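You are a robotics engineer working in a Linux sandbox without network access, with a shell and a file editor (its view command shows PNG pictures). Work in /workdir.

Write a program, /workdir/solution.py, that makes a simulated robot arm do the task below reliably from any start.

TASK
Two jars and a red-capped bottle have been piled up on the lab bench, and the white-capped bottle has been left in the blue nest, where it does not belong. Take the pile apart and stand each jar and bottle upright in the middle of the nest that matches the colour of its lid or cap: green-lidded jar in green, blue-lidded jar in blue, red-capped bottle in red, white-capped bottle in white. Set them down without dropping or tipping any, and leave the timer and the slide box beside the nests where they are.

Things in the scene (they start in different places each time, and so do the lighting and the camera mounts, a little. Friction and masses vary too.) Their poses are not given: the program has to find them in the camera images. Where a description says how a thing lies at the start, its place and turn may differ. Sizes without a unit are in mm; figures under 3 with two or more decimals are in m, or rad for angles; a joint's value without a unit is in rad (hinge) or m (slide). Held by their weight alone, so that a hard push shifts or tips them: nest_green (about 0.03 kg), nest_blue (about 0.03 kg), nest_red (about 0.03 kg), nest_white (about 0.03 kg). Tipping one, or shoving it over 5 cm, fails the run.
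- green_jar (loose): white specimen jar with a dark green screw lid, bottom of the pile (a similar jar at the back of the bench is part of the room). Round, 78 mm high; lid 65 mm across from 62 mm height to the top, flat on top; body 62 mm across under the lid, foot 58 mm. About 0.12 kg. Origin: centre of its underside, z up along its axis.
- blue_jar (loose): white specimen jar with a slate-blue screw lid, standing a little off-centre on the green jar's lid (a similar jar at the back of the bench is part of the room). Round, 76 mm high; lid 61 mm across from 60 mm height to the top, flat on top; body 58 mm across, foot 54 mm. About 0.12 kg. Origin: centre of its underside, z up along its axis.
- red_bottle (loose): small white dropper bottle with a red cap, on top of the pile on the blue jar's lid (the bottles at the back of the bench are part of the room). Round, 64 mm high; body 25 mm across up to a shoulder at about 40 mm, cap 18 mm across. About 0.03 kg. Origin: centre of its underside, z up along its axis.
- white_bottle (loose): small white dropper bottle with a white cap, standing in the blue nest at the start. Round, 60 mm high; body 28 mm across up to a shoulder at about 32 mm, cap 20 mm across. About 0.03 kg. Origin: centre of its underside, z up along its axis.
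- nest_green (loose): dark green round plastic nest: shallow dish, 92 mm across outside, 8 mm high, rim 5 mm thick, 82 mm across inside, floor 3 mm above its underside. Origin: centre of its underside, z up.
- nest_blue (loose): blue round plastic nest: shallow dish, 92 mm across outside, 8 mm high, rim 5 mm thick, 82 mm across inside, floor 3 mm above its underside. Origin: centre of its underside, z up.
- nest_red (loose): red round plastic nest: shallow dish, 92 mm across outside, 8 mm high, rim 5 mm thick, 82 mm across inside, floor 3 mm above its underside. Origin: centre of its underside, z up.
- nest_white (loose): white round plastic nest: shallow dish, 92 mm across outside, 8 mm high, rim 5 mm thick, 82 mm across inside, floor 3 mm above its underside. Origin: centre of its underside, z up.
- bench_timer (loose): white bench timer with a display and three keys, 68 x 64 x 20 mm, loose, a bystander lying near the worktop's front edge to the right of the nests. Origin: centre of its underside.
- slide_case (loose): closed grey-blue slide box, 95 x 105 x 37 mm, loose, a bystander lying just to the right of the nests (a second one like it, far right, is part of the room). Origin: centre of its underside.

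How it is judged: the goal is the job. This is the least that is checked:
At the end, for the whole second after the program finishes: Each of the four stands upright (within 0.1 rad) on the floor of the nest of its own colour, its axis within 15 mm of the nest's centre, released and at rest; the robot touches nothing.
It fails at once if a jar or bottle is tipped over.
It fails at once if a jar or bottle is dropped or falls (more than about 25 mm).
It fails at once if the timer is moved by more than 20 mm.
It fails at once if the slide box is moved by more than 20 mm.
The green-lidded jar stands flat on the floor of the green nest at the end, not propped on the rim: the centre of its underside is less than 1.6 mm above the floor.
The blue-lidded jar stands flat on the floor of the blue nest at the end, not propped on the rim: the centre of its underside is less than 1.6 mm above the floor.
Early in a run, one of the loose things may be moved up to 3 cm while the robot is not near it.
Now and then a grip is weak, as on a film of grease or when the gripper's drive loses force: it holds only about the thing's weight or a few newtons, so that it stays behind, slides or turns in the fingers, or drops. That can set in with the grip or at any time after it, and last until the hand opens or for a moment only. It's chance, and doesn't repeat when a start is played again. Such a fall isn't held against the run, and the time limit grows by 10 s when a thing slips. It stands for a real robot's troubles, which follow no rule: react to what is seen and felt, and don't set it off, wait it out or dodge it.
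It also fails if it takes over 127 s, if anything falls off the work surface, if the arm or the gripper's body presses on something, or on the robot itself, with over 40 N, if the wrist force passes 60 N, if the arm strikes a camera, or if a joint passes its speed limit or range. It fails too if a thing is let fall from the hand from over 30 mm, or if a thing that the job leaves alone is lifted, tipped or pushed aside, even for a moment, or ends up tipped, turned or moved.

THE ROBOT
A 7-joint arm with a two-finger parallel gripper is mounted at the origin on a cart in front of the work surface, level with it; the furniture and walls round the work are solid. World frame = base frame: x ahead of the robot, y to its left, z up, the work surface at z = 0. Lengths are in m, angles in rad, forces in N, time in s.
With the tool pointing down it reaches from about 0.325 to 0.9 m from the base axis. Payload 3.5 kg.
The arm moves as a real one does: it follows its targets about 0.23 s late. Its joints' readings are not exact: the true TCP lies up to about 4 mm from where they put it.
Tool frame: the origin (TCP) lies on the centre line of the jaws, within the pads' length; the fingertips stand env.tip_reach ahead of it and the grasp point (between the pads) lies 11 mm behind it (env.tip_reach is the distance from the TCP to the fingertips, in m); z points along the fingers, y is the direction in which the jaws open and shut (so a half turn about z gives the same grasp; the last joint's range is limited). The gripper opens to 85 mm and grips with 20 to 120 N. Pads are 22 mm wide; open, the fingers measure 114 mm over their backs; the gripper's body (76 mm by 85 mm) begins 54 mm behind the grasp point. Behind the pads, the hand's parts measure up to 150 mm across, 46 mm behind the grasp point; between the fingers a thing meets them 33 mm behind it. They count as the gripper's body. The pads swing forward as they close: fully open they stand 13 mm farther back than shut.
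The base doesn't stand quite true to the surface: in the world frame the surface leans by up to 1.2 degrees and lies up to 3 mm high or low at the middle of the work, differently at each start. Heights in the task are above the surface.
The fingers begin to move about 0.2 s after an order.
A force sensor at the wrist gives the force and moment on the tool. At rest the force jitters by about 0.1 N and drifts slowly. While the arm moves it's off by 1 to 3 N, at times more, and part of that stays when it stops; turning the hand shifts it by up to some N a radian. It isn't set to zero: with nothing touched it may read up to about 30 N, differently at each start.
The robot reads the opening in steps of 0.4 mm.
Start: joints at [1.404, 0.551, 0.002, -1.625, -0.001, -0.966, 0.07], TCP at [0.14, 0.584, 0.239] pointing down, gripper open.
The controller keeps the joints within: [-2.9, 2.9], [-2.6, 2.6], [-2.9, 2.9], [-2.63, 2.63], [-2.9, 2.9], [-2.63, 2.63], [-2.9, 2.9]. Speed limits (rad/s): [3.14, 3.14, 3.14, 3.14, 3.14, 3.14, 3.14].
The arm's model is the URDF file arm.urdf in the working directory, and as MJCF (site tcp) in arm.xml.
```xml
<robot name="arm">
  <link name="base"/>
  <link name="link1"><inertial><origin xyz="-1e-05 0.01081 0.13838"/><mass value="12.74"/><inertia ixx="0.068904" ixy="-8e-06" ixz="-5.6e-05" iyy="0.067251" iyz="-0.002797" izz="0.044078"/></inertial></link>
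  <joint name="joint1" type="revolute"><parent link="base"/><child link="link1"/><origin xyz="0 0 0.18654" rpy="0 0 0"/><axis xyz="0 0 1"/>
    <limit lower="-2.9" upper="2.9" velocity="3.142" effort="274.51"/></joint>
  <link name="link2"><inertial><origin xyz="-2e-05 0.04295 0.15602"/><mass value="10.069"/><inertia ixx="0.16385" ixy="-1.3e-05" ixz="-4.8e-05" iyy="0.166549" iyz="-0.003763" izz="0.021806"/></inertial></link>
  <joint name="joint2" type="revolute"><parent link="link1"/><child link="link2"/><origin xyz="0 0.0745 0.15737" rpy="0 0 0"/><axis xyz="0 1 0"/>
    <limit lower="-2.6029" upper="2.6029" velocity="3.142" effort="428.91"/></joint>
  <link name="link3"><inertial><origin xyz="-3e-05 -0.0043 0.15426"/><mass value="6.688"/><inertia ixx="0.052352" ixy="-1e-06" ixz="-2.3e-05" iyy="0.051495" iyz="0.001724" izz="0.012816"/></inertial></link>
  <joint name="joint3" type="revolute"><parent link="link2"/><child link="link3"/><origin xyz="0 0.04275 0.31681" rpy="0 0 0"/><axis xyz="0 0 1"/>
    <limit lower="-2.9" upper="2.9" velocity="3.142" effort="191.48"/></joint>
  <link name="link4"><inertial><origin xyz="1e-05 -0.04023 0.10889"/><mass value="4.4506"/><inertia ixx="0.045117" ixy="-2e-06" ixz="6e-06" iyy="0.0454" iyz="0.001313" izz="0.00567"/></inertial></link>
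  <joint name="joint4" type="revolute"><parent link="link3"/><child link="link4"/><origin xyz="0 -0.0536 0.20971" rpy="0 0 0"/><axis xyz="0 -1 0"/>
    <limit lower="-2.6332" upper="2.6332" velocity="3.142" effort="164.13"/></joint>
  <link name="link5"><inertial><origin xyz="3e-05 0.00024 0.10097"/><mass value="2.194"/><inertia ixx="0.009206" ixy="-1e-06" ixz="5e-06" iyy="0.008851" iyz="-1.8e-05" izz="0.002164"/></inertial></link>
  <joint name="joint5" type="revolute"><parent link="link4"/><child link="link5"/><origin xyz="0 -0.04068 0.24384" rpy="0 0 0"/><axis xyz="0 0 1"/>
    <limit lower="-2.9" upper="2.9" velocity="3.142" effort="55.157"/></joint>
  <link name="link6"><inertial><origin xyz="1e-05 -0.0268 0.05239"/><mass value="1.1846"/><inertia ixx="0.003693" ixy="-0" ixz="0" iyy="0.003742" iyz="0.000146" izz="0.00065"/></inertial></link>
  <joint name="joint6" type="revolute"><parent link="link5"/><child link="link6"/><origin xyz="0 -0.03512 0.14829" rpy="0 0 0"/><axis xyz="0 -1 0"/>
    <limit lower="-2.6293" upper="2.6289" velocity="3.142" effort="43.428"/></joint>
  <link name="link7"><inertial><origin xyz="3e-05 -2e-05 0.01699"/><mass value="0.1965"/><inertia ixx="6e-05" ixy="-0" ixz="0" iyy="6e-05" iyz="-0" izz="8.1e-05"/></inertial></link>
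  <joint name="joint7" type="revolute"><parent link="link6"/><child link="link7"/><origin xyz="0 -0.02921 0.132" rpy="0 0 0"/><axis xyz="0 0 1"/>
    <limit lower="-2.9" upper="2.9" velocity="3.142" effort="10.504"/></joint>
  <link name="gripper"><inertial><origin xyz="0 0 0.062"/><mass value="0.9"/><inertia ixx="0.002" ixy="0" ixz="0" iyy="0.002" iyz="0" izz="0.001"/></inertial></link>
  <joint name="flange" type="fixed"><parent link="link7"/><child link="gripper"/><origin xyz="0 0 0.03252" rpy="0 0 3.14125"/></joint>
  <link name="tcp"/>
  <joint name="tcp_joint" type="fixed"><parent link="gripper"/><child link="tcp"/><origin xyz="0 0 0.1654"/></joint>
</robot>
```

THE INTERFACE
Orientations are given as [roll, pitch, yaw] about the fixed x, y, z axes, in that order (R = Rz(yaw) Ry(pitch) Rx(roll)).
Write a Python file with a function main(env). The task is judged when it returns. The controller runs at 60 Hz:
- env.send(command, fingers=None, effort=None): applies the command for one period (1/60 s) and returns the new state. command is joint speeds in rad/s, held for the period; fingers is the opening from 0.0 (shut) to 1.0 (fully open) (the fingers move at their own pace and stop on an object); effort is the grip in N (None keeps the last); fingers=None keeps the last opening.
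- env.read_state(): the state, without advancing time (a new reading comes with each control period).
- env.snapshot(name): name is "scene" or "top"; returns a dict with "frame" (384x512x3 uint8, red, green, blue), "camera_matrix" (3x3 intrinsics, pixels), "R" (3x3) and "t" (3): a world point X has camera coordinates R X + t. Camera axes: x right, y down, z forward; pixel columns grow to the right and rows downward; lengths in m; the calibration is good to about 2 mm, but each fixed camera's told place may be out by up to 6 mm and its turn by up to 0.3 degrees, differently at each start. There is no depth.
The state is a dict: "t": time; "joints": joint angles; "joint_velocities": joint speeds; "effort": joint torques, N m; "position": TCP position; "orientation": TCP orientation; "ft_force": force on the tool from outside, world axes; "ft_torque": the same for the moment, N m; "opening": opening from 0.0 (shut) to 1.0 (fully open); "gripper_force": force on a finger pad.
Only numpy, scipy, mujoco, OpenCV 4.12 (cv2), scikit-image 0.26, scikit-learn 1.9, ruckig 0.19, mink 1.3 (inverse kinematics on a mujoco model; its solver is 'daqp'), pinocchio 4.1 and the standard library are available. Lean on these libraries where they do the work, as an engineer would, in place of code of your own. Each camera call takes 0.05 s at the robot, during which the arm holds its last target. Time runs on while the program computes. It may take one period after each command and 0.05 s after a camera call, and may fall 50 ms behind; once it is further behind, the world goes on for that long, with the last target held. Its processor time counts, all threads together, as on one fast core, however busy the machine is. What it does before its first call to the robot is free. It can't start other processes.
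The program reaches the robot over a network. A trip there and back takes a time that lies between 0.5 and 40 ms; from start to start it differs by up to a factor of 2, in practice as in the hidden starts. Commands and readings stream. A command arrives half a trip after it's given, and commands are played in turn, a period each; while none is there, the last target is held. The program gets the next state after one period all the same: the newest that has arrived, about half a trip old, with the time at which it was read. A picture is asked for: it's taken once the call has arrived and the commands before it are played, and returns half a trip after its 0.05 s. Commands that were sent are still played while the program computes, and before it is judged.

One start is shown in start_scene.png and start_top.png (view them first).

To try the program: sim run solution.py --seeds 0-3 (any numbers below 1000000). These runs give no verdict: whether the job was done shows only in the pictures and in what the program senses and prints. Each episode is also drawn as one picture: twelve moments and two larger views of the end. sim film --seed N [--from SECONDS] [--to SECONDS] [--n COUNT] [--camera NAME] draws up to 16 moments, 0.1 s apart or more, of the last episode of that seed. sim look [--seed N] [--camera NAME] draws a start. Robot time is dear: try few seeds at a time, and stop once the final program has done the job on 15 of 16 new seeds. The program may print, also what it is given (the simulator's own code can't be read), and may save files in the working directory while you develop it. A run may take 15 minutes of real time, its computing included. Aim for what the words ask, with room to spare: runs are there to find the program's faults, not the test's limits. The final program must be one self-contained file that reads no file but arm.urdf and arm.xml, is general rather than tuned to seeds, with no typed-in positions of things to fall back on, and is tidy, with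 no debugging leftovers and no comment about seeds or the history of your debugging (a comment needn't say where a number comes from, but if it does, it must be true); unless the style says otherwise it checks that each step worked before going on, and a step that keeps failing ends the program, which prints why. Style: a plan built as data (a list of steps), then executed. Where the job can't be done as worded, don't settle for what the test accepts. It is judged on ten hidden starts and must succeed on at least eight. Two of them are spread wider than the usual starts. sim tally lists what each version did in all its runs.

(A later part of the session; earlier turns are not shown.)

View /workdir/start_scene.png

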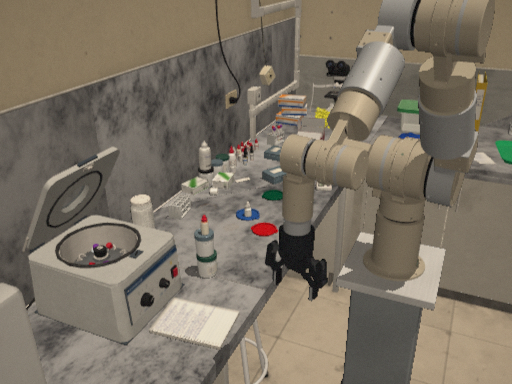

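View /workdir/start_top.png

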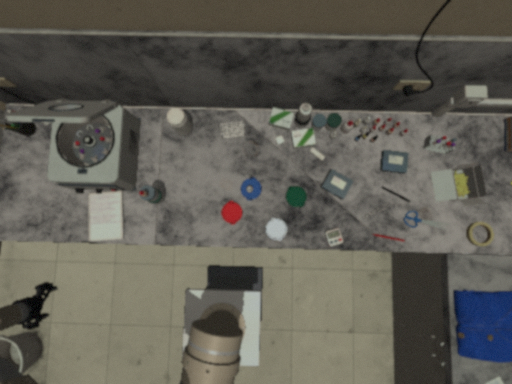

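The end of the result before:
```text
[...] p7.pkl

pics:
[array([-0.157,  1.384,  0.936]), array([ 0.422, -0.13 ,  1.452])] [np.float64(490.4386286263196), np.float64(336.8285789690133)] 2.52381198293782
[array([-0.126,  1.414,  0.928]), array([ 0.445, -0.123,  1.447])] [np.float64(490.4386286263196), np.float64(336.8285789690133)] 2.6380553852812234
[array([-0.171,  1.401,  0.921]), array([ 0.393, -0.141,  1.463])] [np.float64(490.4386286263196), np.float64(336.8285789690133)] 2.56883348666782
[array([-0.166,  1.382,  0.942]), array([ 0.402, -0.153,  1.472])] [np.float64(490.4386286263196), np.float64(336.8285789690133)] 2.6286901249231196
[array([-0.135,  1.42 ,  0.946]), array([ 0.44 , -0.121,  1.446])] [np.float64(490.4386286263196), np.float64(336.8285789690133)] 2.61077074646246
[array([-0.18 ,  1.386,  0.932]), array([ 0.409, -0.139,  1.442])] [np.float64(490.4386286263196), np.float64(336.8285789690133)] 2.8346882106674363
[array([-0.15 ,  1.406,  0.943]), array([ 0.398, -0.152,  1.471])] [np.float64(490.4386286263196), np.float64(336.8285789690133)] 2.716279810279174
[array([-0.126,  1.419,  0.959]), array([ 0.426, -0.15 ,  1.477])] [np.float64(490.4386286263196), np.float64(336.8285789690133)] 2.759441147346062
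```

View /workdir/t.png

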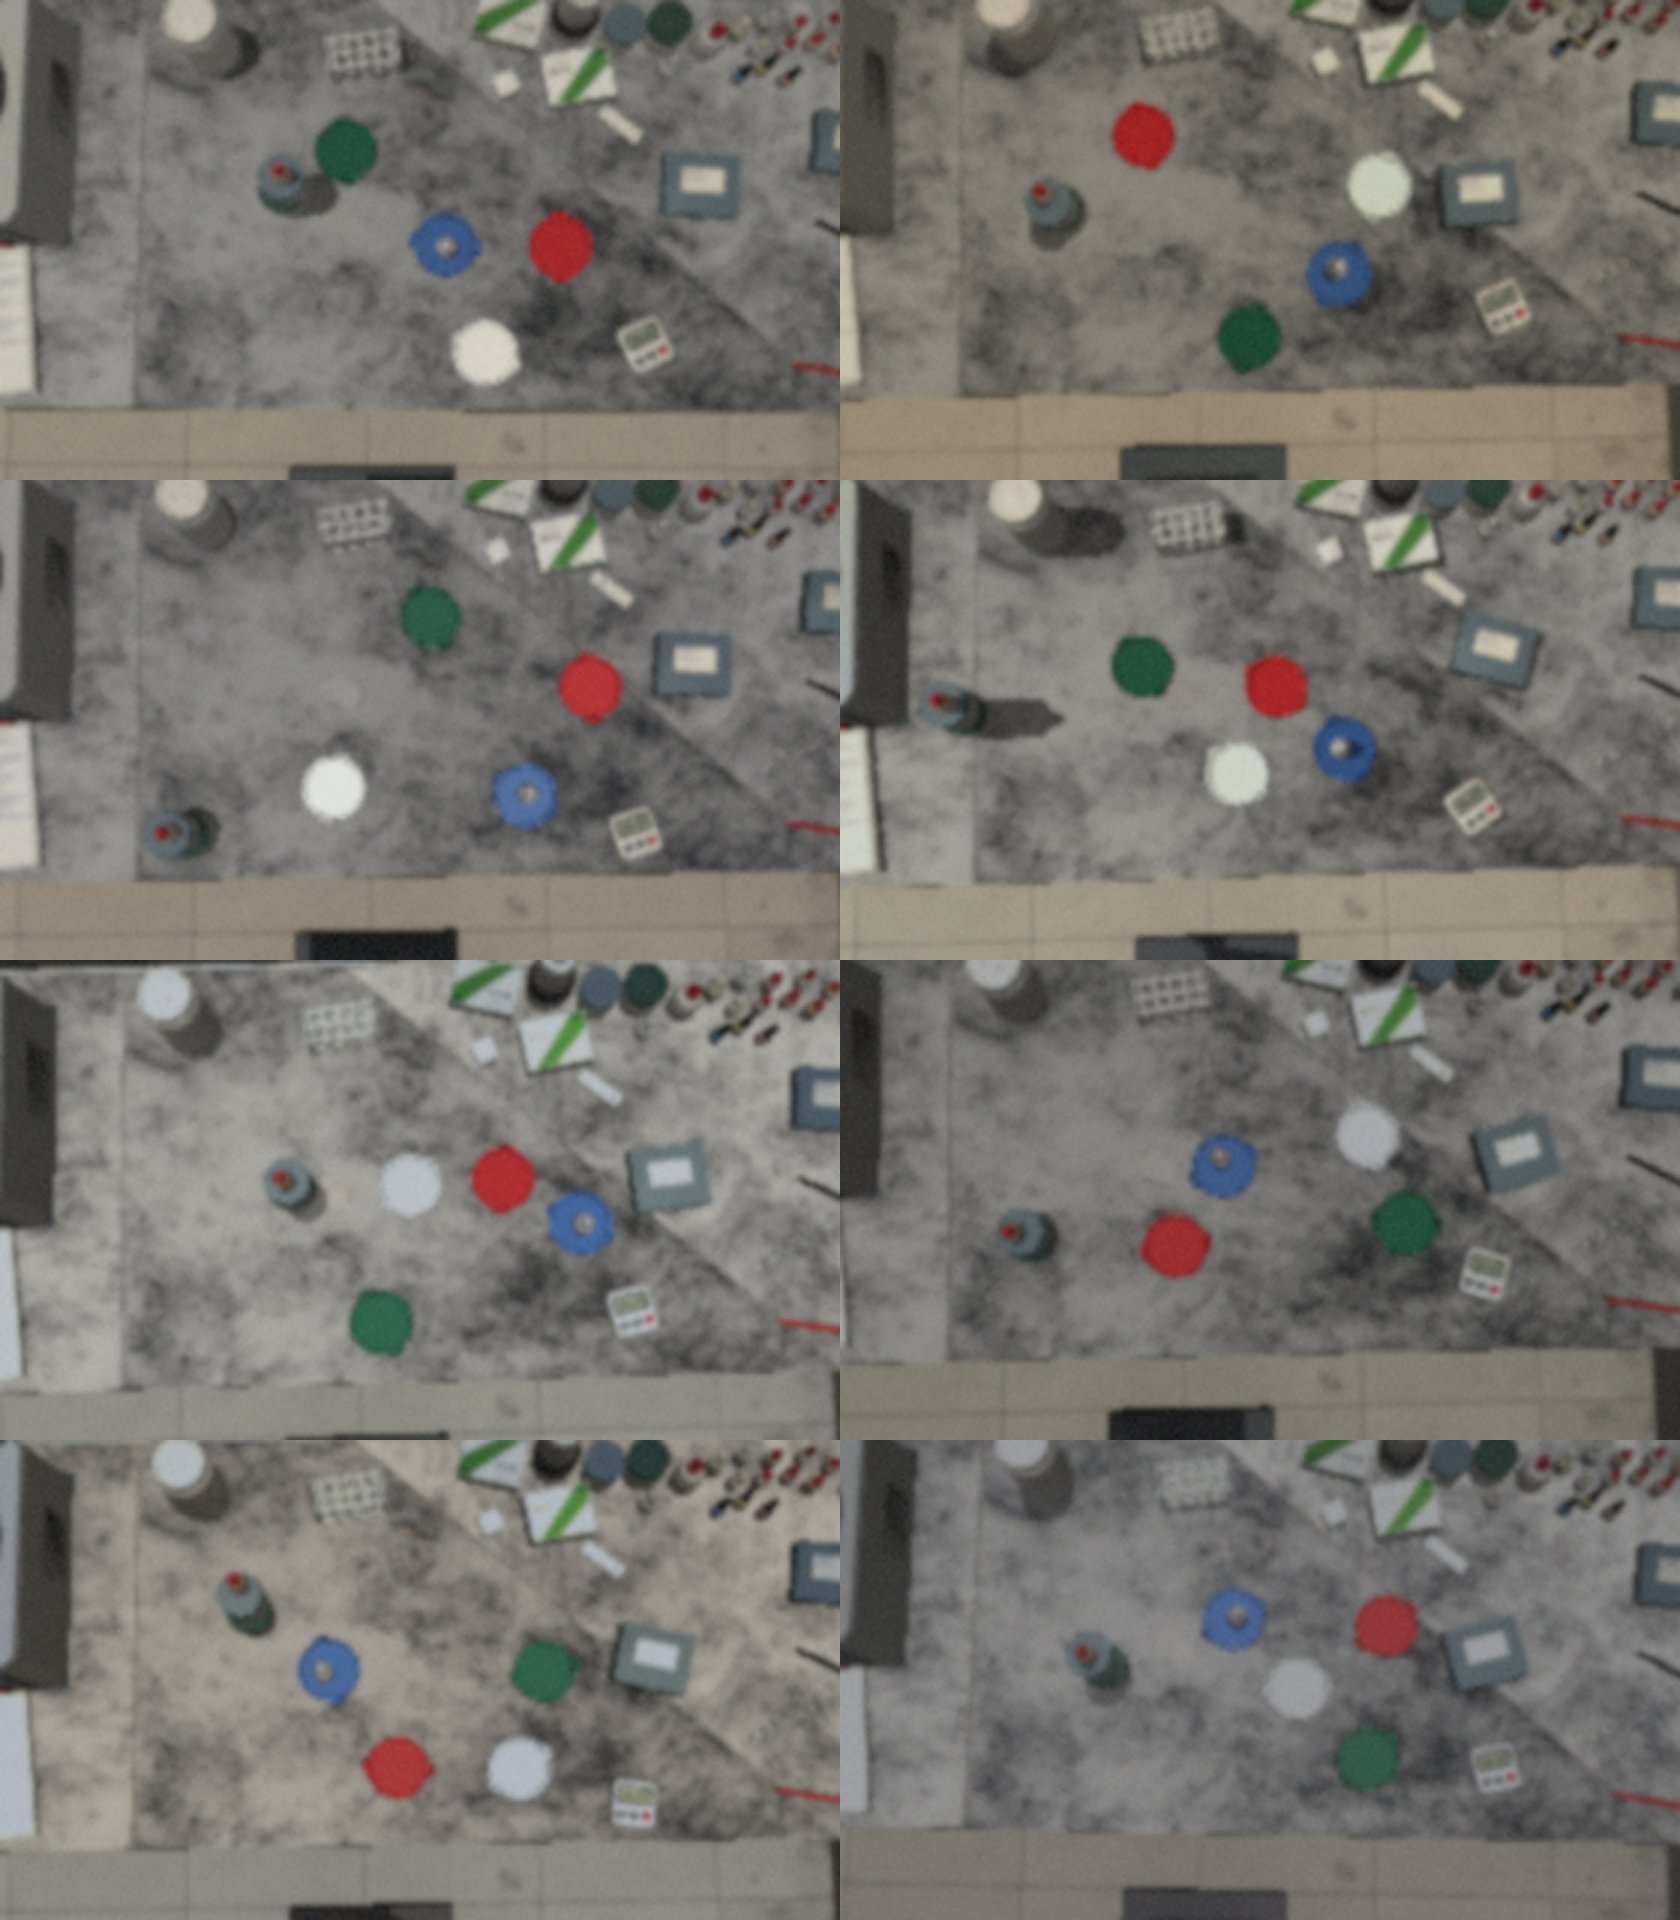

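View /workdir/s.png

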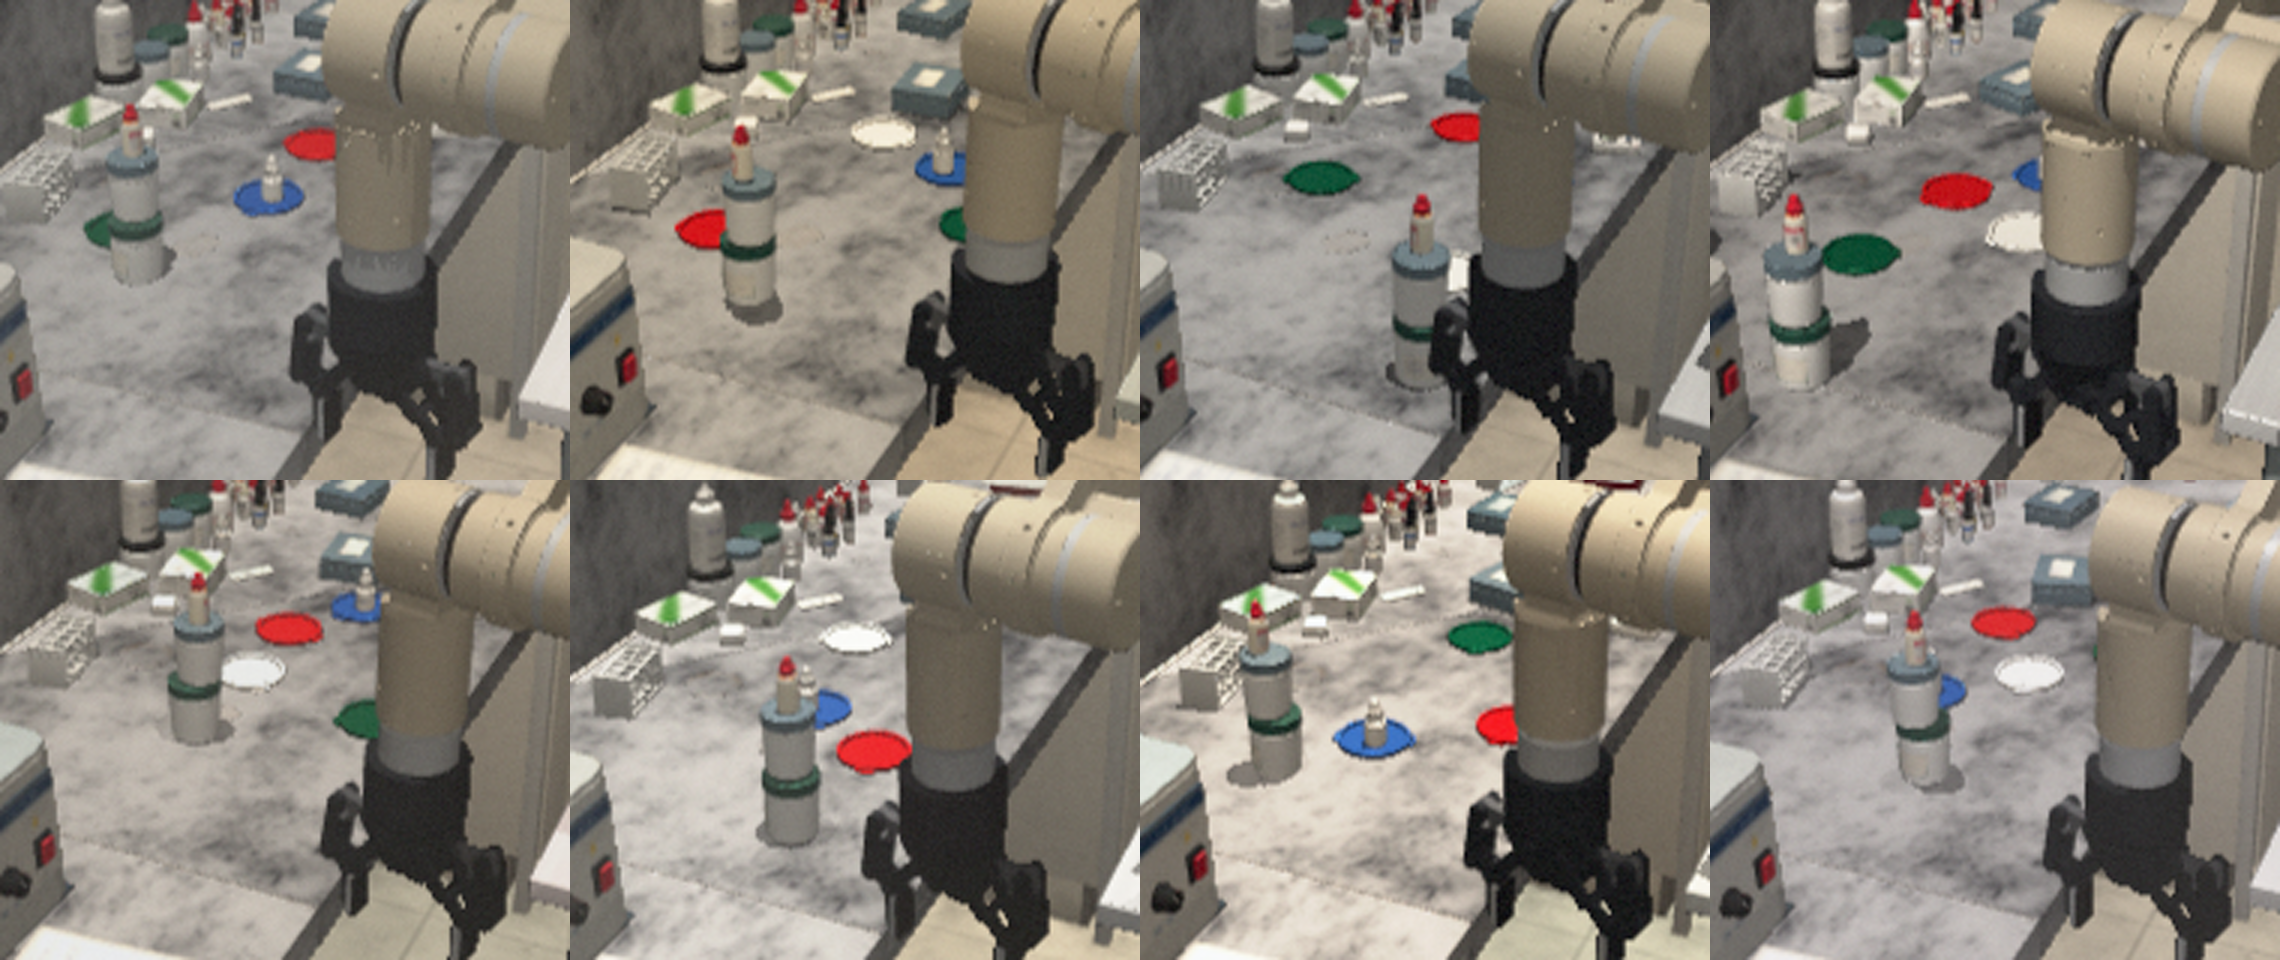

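```bash
cd /workdir; cat > probe2.py <<'E'
import numpy as np, pickle, os, mujoco, mink, ruckig
from scipy.spatial.transform import Rotation as Rot, Slerp
DT=1/60
def tool(yaw,tilt=0,az=0):
    R=Rot.from_euler('xyz',[np.pi,0,yaw])
    return (Rot.from_rotvec(tilt*np.array([np.sin(az),-np.cos(az),0]))*R).as_matrix()
class Arm:
    def __init__(s,env):
        s.m=mujoco.MjModel.from_xml_path('arm.xml'); s.c=mink.Configuration(s.m)
        s.task=mink.FrameTask('tcp','site',1.,.3); s.post=mink.PostureTask(s.m,cost=[0,0,.01,0,0,0,0]); s.post.set_target(np.zeros(7))
        s.lim=[mink.ConfigurationLimit(s.m)]
        s.env=env; s.st=env.read_state(); s.q=s.st['joints'].copy(); s.log=[]
    def fk(s,q):
        s.c.update(q); T=s.c.get_transform_frame_to_world('tcp','site'); return T.translation(),T.rotation().as_matrix()
    def ik(s,p,R,q,n=30):
        s.c.update(q); s.task.set_target(mink.SE3.from_rotation_and_translation(mink.SO3.from_matrix(R),np.array(p,float)))
        for i in range(n):
            v=mink.solve_ik(s.c,[s.task,s.post],1.,'daqp',1e-6 if n<5 else 1e-3,limits=s.lim); s.c.integrate_inplace(v/max(1,abs(v).max()/.3),1.)
        return s.c.q.copy()
    def step(s,q,**k):
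        s.st=s.env.send((q-s.q)/DT,**k); s.q=q.copy(); s.log.append((s.fk(q)[0],s.q,s.st))
    def wait(s,t,**k):
        for i in range(int(t*60)): s.step(s.q,**k)
    def prof(s,v,a):
        o=ruckig.Ruckig(1); i=ruckig.InputParameter(1); i.current_position=[0];i.target_position=[1];i.max_velocity=[v];i.max_acceleration=[a];i.max_jerk=[a*8]
        t=ruckig.Trajectory(1); o.calculate(i,t); return [t.at_time(min(k*DT,t.duration))[0][0] for k in range(1,int(t.duration/DT)+2)]
    def jm(s,p,R):
        q0=s.q.copy(); g=np.array([np.arctan2(p[1],p[0]),.4,0,-1.7,0,-1,0]); q=s.ik(p,R,g); d=abs(q-q0).max(); print(q.round(2),(s.fk(q)[0]-p).round(4))
        for u in s.prof(1.5/d,3/d): s.step(q0+u*(q-q0))
    def lin(s,p,v=.3,a=1.,stop=None):
        p0,R=s.fk(s.q); d=np.linalg.norm(p-p0)
        for u in s.prof(v/d,a/d):
            s.step(s.ik(p0+u*(p-p0),R,s.q,2))
            if stop and stop(): return
def main(env):
    a=Arm(env); D={'shots':[]}
    def shot(n,k=2):
        D['shots'].append((n,a.st,{c:[env.snapshot(c) for i in range(k)] for c in('scene','top')}))
    a.lin(a.fk(a.q)[0]+[0,0,.1]); a.wait(.02,fingers=0.,effort=20)
    a.jm([.18,-.42,.34],tool(-1.2)); a.wait(.6); shot('park',4)
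    for p,az in (([.55,-.2,.27],-.3),([.65,0,.27],0),([.55,.25,.27],.5)):
        a.jm(p,tool(az,.9,az)); a.wait(.6); shot('cal')
    a.wait(1.2,fingers=1.); shot('open')
    a.jm([.55,.0,.27],tool(1.57,.9,0)); a.wait(.6); shot('open')
    a.wait(1.2,fingers=0.); shot('cal')
    a.jm([.38,.25,.27],tool(0)); a.wait(.6); shot('down')
    a.lin(np.array([.38,.25,.03])); a.wait(.6); f0=a.st['ft_force'][2]
    a.lin(np.array([.38,.25,-.005]),.012,.2,lambda:a.st['ft_force'][2]-f0>4); a.wait(.6); shot('touch')
    a.lin(np.array([.38,.25,.05])); a.wait(.5)
    D['log']=a.log
    pickle.dump(D,open('data/c%d.pkl'%len([f for f in os.listdir('data') if f[0]=='c']),'wb'))
E
sim run probe2.py --seeds 0; ls pics
```

```text
seed 0: ran (24.2 s, 0.08 s of it while the program computed)
  peaks (forces smoothed over 0.04 s; joint_speed as a share of its limit): {'wrist_N': 46.19, 'joint_speed': 0.48}
  printed:
    [-1.07  0.22 -0.01 -1.86  0.   -1.07  0.12] [ 0. -0.  0.]
    [-0.28  0.34  0.02 -2.41  0.08  0.51 -0.05] [0. 0. 0.]
    [ 0.15  0.43 -0.06 -2.22  0.15  0.41 -0.06] [ 0. -0. -0.]
    [ 0.44  0.35  0.06 -2.38  0.03  0.49 -0.04] [-0.  0.  0.]
    [ 0.55  0.52 -0.52 -2.42 -0.15  0.65 -1.2 ] [ 0.     -0.     -0.0001]
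    [ 0.71  0.3  -0.04 -1.96  0.02 -0.89  0.66] [0. 0. 0.]
seed 0 drawn, picture: /workdir/pics/film_9_0.png
1 run
film_9_0.png
```

```bash
cd /workdir; cat > v2.py <<'E'
import pickle,cv2,numpy as np
np.set_printoptions(precision=4,suppress=True,linewidth=200)
D=pickle.load(open('data/c0.pkl','rb'))
rows=[]
for c in('scene','top'):
  r=[]
  for n,st,S in D['shots'][1:]:
    s=S[c][0]; u=s['camera_matrix']@(s['R']@st['position']+s['t']); u=u[:2]/u[2]; i=np.round(u).astype(int)
    im=np.mean([x['frame'] for x in S[c]],0)[i[1]-24:i[1]+24,i[0]-24:i[0]+24]
    im=cv2.resize((255*(im/255)**.7).astype(np.uint8),None,fx=10,fy=10,interpolation=cv2.INTER_NEAREST)
    cv2.circle(im,tuple(((u-i+24.5)*10).astype(int).tolist()),3,(255,0,0),-1); r.append(im)
  rows+= [np.hstack(r[:4]),np.hstack(r[4:])]
cv2.imwrite('t.png',np.vstack(rows)[...,::-1])
S=D['shots'][0][2]
cv2.imwrite('s.png',cv2.resize(np.hstack([S[c][0]['frame'] for c in S]),None,fx=2,fy=2)[...,::-1])
L=D['log']
for p,q,s in L[-330::4]: print(round(s['t'],2),p,s['position'],s['ft_force'].round(2))
o=[(round(s['t'],2),round(s['opening'],3),round(s['gripper_force'],1)) for p,q,s in L]; print([b for a,b in zip(o,o[1:]) if abs(a[1]-b[1])>.01][:60:3])
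for n,st,S in D['shots']: print(n,st['position'],st['ft_force'],st['opening'])
E
python3 v2.py
```

View /workdir/t.png

View /workdir/s.png

View /workdir/pics/film_9_0.png

```text
16.92 [0.38 0.25 0.27] [0.3841 0.2461 0.2673] [ 3.31  5.27 -9.91]
16.98 [0.38 0.25 0.27] [0.3825 0.247  0.2682] [ 3.46  5.36 -9.49]
17.05 [0.38 0.25 0.27] [0.3817 0.2476 0.2688] [ 3.48  5.24 -9.39]
17.12 [0.38 0.25 0.27] [0.3812 0.248  0.2692] [ 3.42  5.54 -9.32]
17.18 [0.38 0.25 0.27] [0.3809 0.2483 0.2695] [ 3.22  5.46 -9.59]
17.25 [0.38 0.25 0.27] [0.3807 0.2485 0.2697] [ 3.12  5.4  -9.63]
17.32 [0.38 0.25 0.27] [0.3806 0.2486 0.2698] [ 3.39  5.26 -9.79]
17.59 [0.38 0.25 0.27] [0.3805 0.249  0.2701] [ 3.33  5.25 -9.9 ]
17.66 [0.38   0.25   0.2692] [0.3803 0.2494 0.2701] [ 2.73  5.21 -9.92]
17.73 [0.38   0.25   0.2655] [0.3803 0.2503 0.2702] [ 3.23  5.74 -9.68]
17.79 [0.38   0.25   0.2575] [0.3801 0.2502 0.2698] [ 2.97  5.4  -9.34]
17.86 [0.38  0.25  0.245] [0.3806 0.2501 0.2679] [ 3.4   5.82 -9.39]
17.93 [0.38   0.25   0.2282] [0.3811 0.2499 0.2635] [ 3.39  5.76 -8.39]
17.99 [0.38   0.25   0.2087] [0.3814 0.25   0.2552] [ 2.9   5.92 -8.84]
18.06 [0.38   0.25   0.1888] [0.3816 0.2501 0.2432] [ 2.95  5.52 -8.96]
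18.12 [0.38   0.25   0.1688] [0.3817 0.2504 0.2281] [ 3.06  5.37 -9.48]
18.19 [0.38   0.25   0.1488] [0.3818 0.2505 0.211 ] [ 2.4   4.07 -9.85]
18.26 [0.38   0.25   0.1288] [0.3819 0.2506 0.1925] [ 3.09  5.1  -9.73]
18.32 [0.38   0.25   0.1088] [0.382  0.2507 0.1733] [ 3.8   5.61 -8.61]
18.39 [0.38   0.25   0.0888] [0.3821 0.2509 0.1538] [ 3.54  5.83 -8.63]
18.46 [0.38   0.25   0.0695] [0.3822 0.251  0.134 ] [ 3.08  5.19 -9.59]
18.52 [0.38   0.25   0.0532] [0.3822 0.2511 0.1141] [ 3.11  5.2  -9.72]
18.59 [0.38   0.25   0.0413] [0.3821 0.251  0.0946] [ 2.47  5.97 -9.45]
18.66 [0.38   0.25   0.0338] [0.3816 0.2508 0.0765] [  3.63   5.46 -10.79]
18.73 [0.38   0.25   0.0306] [0.381  0.2504 0.0609] [  3.28   5.61 -10.55]
18.79 [0.38 0.25 0.03] [0.3805 0.25   0.0488] [ 3.53  5.55 -9.95]
18.86 [0.38 0.25 0.03] [0.3802 0.2498 0.0404] [  3.46   6.   -10.66]
18.93 [0.38 0.25 0.03] [0.3801 0.2497 0.0356] [  3.66   5.22 -10.31]
18.99 [0.38 0.25 0.03] [0.3804 0.25   0.0335] [  3.33   5.03 -10.1 ]
19.06 [0.38 0.25 0.03] [0.3808 0.2503 0.0326] [ 3.37  5.17 -9.66]
19.12 [0.38 0.25 0.03] [0.381  0.2504 0.0322] [ 3.4   5.18 -9.49]
19.19 [0.38 0.25 0.03] [0.381  0.2504 0.0318] [ 3.18  5.58 -9.64]
19.26 [0.38 0.25 0.03] [0.381  0.2502 0.0314] [ 3.18  5.54 -9.7 ]
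19.32 [0.38 0.25 0.03] [0.3809 0.2499 0.0311] [ 3.34  5.42 -9.88]
19.39 [0.38 0.25 0.03] [0.3808 0.2497 0.0308] [ 3.23  5.48 -9.81]
19.46 [0.38 0.25 0.03] [0.3808 0.2495 0.0306] [ 3.21  5.47 -9.71]
19.52 [0.38   0.25   0.0296] [0.3807 0.2494 0.0305] [ 3.42  5.31 -9.75]
19.59 [0.38   0.25   0.0288] [0.3807 0.2494 0.0304] [ 3.39  5.58 -9.71]
19.66 [0.38  0.25  0.028] [0.3807 0.2493 0.0301] [ 3.29  5.76 -9.58]
19.73 [0.38   0.25   0.0272] [0.3807 0.2493 0.0297] [ 3.27  5.54 -9.46]
19.79 [0.38   0.25   0.0264] [0.3806 0.2493 0.029 ] [ 3.22  5.57 -9.55]
19.86 [0.38   0.25   0.0256] [0.3806 0.2492 0.0283] [ 3.27  5.33 -9.69]
19.93 [0.38   0.25   0.0248] [0.3806 0.2492 0.0275] [ 3.32  5.37 -9.45]
19.99 [0.38  0.25  0.024] [0.3805 0.2492 0.0268] [ 3.52  5.46 -9.46]
20.06 [0.38   0.25   0.0232] [0.3805 0.2492 0.026 ] [ 3.45  5.51 -9.7 ]
20.12 [0.38   0.25   0.0224] [0.3806 0.2492 0.0252] [ 3.31  5.48 -9.47]
20.19 [0.38   0.25   0.0216] [0.3806 0.2492 0.0244] [ 3.41  5.52 -9.39]
20.26 [0.38   0.25   0.0208] [0.3806 0.2492 0.0236] [ 3.42  5.48 -9.62]
20.32 [0.38 0.25 0.02] [0.3806 0.2492 0.0228] [ 3.47  5.47 -9.65]
20.39 [0.38   0.25   0.0192] [0.3806 0.2492 0.022 ] [ 3.38  5.33 -9.47]
20.46 [0.38   0.25   0.0184] [0.3806 0.2492 0.0213] [ 3.39  5.35 -9.75]
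20.52 [0.38   0.25   0.0176] [0.3806 0.2492 0.0205] [ 3.5   5.15 -9.62]
20.59 [0.38   0.25   0.0168] [0.3806 0.2492 0.0197] [ 3.81  5.35 -9.72]
20.66 [0.38  0.25  0.016] [0.3806 0.2492 0.0189] [ 3.61  5.33 -9.92]
20.73 [0.38   0.25   0.0152] [0.3806 0.2492 0.0181] [ 3.37  5.52 -9.96]
20.79 [0.38   0.25   0.0144] [0.3806 0.2492 0.0173] [ 3.39  5.32 -9.59]
20.86 [0.38   0.25   0.0136] [0.3806 0.2492 0.0165] [ 3.43  5.25 -9.42]
20.93 [0.38   0.25   0.0128] [0.3806 0.2492 0.0157] [ 3.08  5.35 -9.91]
20.99 [0.38   0.25   0.0122] [0.3806 0.2492 0.0151] [0.16 5.93 3.46]
21.06 [0.38   0.25   0.0122] [0.3806 0.2492 0.0151] [-1.62  6.92 17.59]
21.12 [0.38   0.25   0.0122] [0.3806 0.2492 0.015 ] [-3.37  7.62 24.66]
21.19 [0.38   0.25   0.0122] [0.3806 0.2492 0.015 ] [-4.45  8.21 29.59]
21.26 [0.38   0.25   0.0122] [0.3806 0.2492 0.015 ] [-5.02  8.14 31.73]
21.32 [0.38   0.25   0.0122] [0.3806 0.2492 0.015 ] [-5.39  8.26 33.3 ]
21.39 [0.38   0.25   0.0122] [0.3806 0.2492 0.015 ] [-5.79  8.38 34.47]
21.46 [0.38   0.25   0.0122] [0.3806 0.2492 0.015 ] [-5.82  8.52 34.73]
21.52 [0.38   0.25   0.0122] [0.3806 0.2492 0.015 ] [-5.86  8.52 35.15]
21.8 [0.38   0.25   0.0122] [0.3806 0.2492 0.015 ] [-5.95  8.4  35.43]
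21.87 [0.38  0.25  0.013] [0.3806 0.2492 0.015 ] [-5.94  8.45 35.69]
21.93 [0.38   0.25   0.0167] [0.3806 0.2492 0.015 ] [-6.    8.45 35.66]
22.0 [0.38   0.25   0.0242] [0.3806 0.2492 0.015 ] [-4.27  7.84 25.34]
22.07 [0.38   0.25   0.0335] [0.3806 0.2491 0.0154] [  3.79   5.98 -10.04]
22.13 [0.38   0.25   0.0422] [0.3799 0.2482 0.0185] [  3.34   4.85 -10.59]
22.2 [0.38   0.25   0.0479] [0.3797 0.2484 0.0247] [  3.22   5.97 -10.59]
22.27 [0.38   0.25   0.0498] [0.3799 0.2482 0.0323] [ 3.14  5.19 -9.13]
22.33 [0.38 0.25 0.05] [0.3808 0.249  0.0394] [ 3.98  5.94 -9.02]
22.4 [0.38 0.25 0.05] [0.3813 0.2495 0.0444] [ 3.21  5.93 -9.14]
22.47 [0.38 0.25 0.05] [0.3813 0.2493 0.0471] [ 3.21  5.53 -9.49]
22.53 [0.38 0.25 0.05] [0.3808 0.2491 0.0483] [ 3.34  5.64 -9.6 ]
22.6 [0.38 0.25 0.05] [0.3806 0.2487 0.0488] [ 3.18  5.35 -9.67]
22.67 [0.38 0.25 0.05] [0.3804 0.2487 0.0491] [ 3.2   5.3  -9.84]
22.73 [0.38 0.25 0.05] [0.3804 0.2486 0.0493] [ 3.29  5.45 -9.81]
22.8 [0.38 0.25 0.05] [0.3804 0.2487 0.0495] [ 3.42  5.49 -9.93]
[(1.0, 0.984, 0.0), (1.05, 0.909, 0.0), (1.1, 0.829, 0.0), (1.15, 0.749, 0.0), (1.2, 0.66, 0.0), (1.25, 0.576, 0.0), (1.3, 0.482, 0.0), (1.35, 0.393, 0.0), (1.4, 0.3, 0.0), (1.45, 0.206, 0.0), (1.5, 0.112, 0.0), (1.55, 0.023, 0.0), (10.11, 0.042, 0.0), (10.16, 0.126, 0.0), (10.21, 0.215, 0.0), (10.26, 0.3, 0.0), (10.31, 0.389, 0.0), (10.36, 0.478, 0.0), (10.41, 0.562, 0.0), (10.46, 0.651, 0.0)]
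park [ 0.1796 -0.4201  0.3406] [ 2.8789  5.0203 -9.7934] 0.0
cal [ 0.5497 -0.201   0.2702] [ 3.2485  5.3327 -9.5071] 0.0
cal [ 0.6497 -0.0017  0.2702] [ 3.24    5.5674 -9.1774] 0.0
cal [0.5508 0.2483 0.27  ] [ 2.948   5.1602 -9.179 ] 0.0
open [0.5502 0.2493 0.2701] [ 3.0494  5.3256 -9.2422] 0.9976580796252926
open [ 0.5501 -0.0003  0.2703] [ 2.8267  5.7269 -9.7543] 0.9976580796252926
cal [ 0.5499 -0.0006  0.2702] [ 2.6801  5.8992 -9.6577] 0.0
down [0.3806 0.2487 0.2699] [ 3.3284  5.2591 -9.8381] 0.0
touch [0.3806 0.2492 0.015 ] [-5.8947  8.4691 35.3122] 0.0
```

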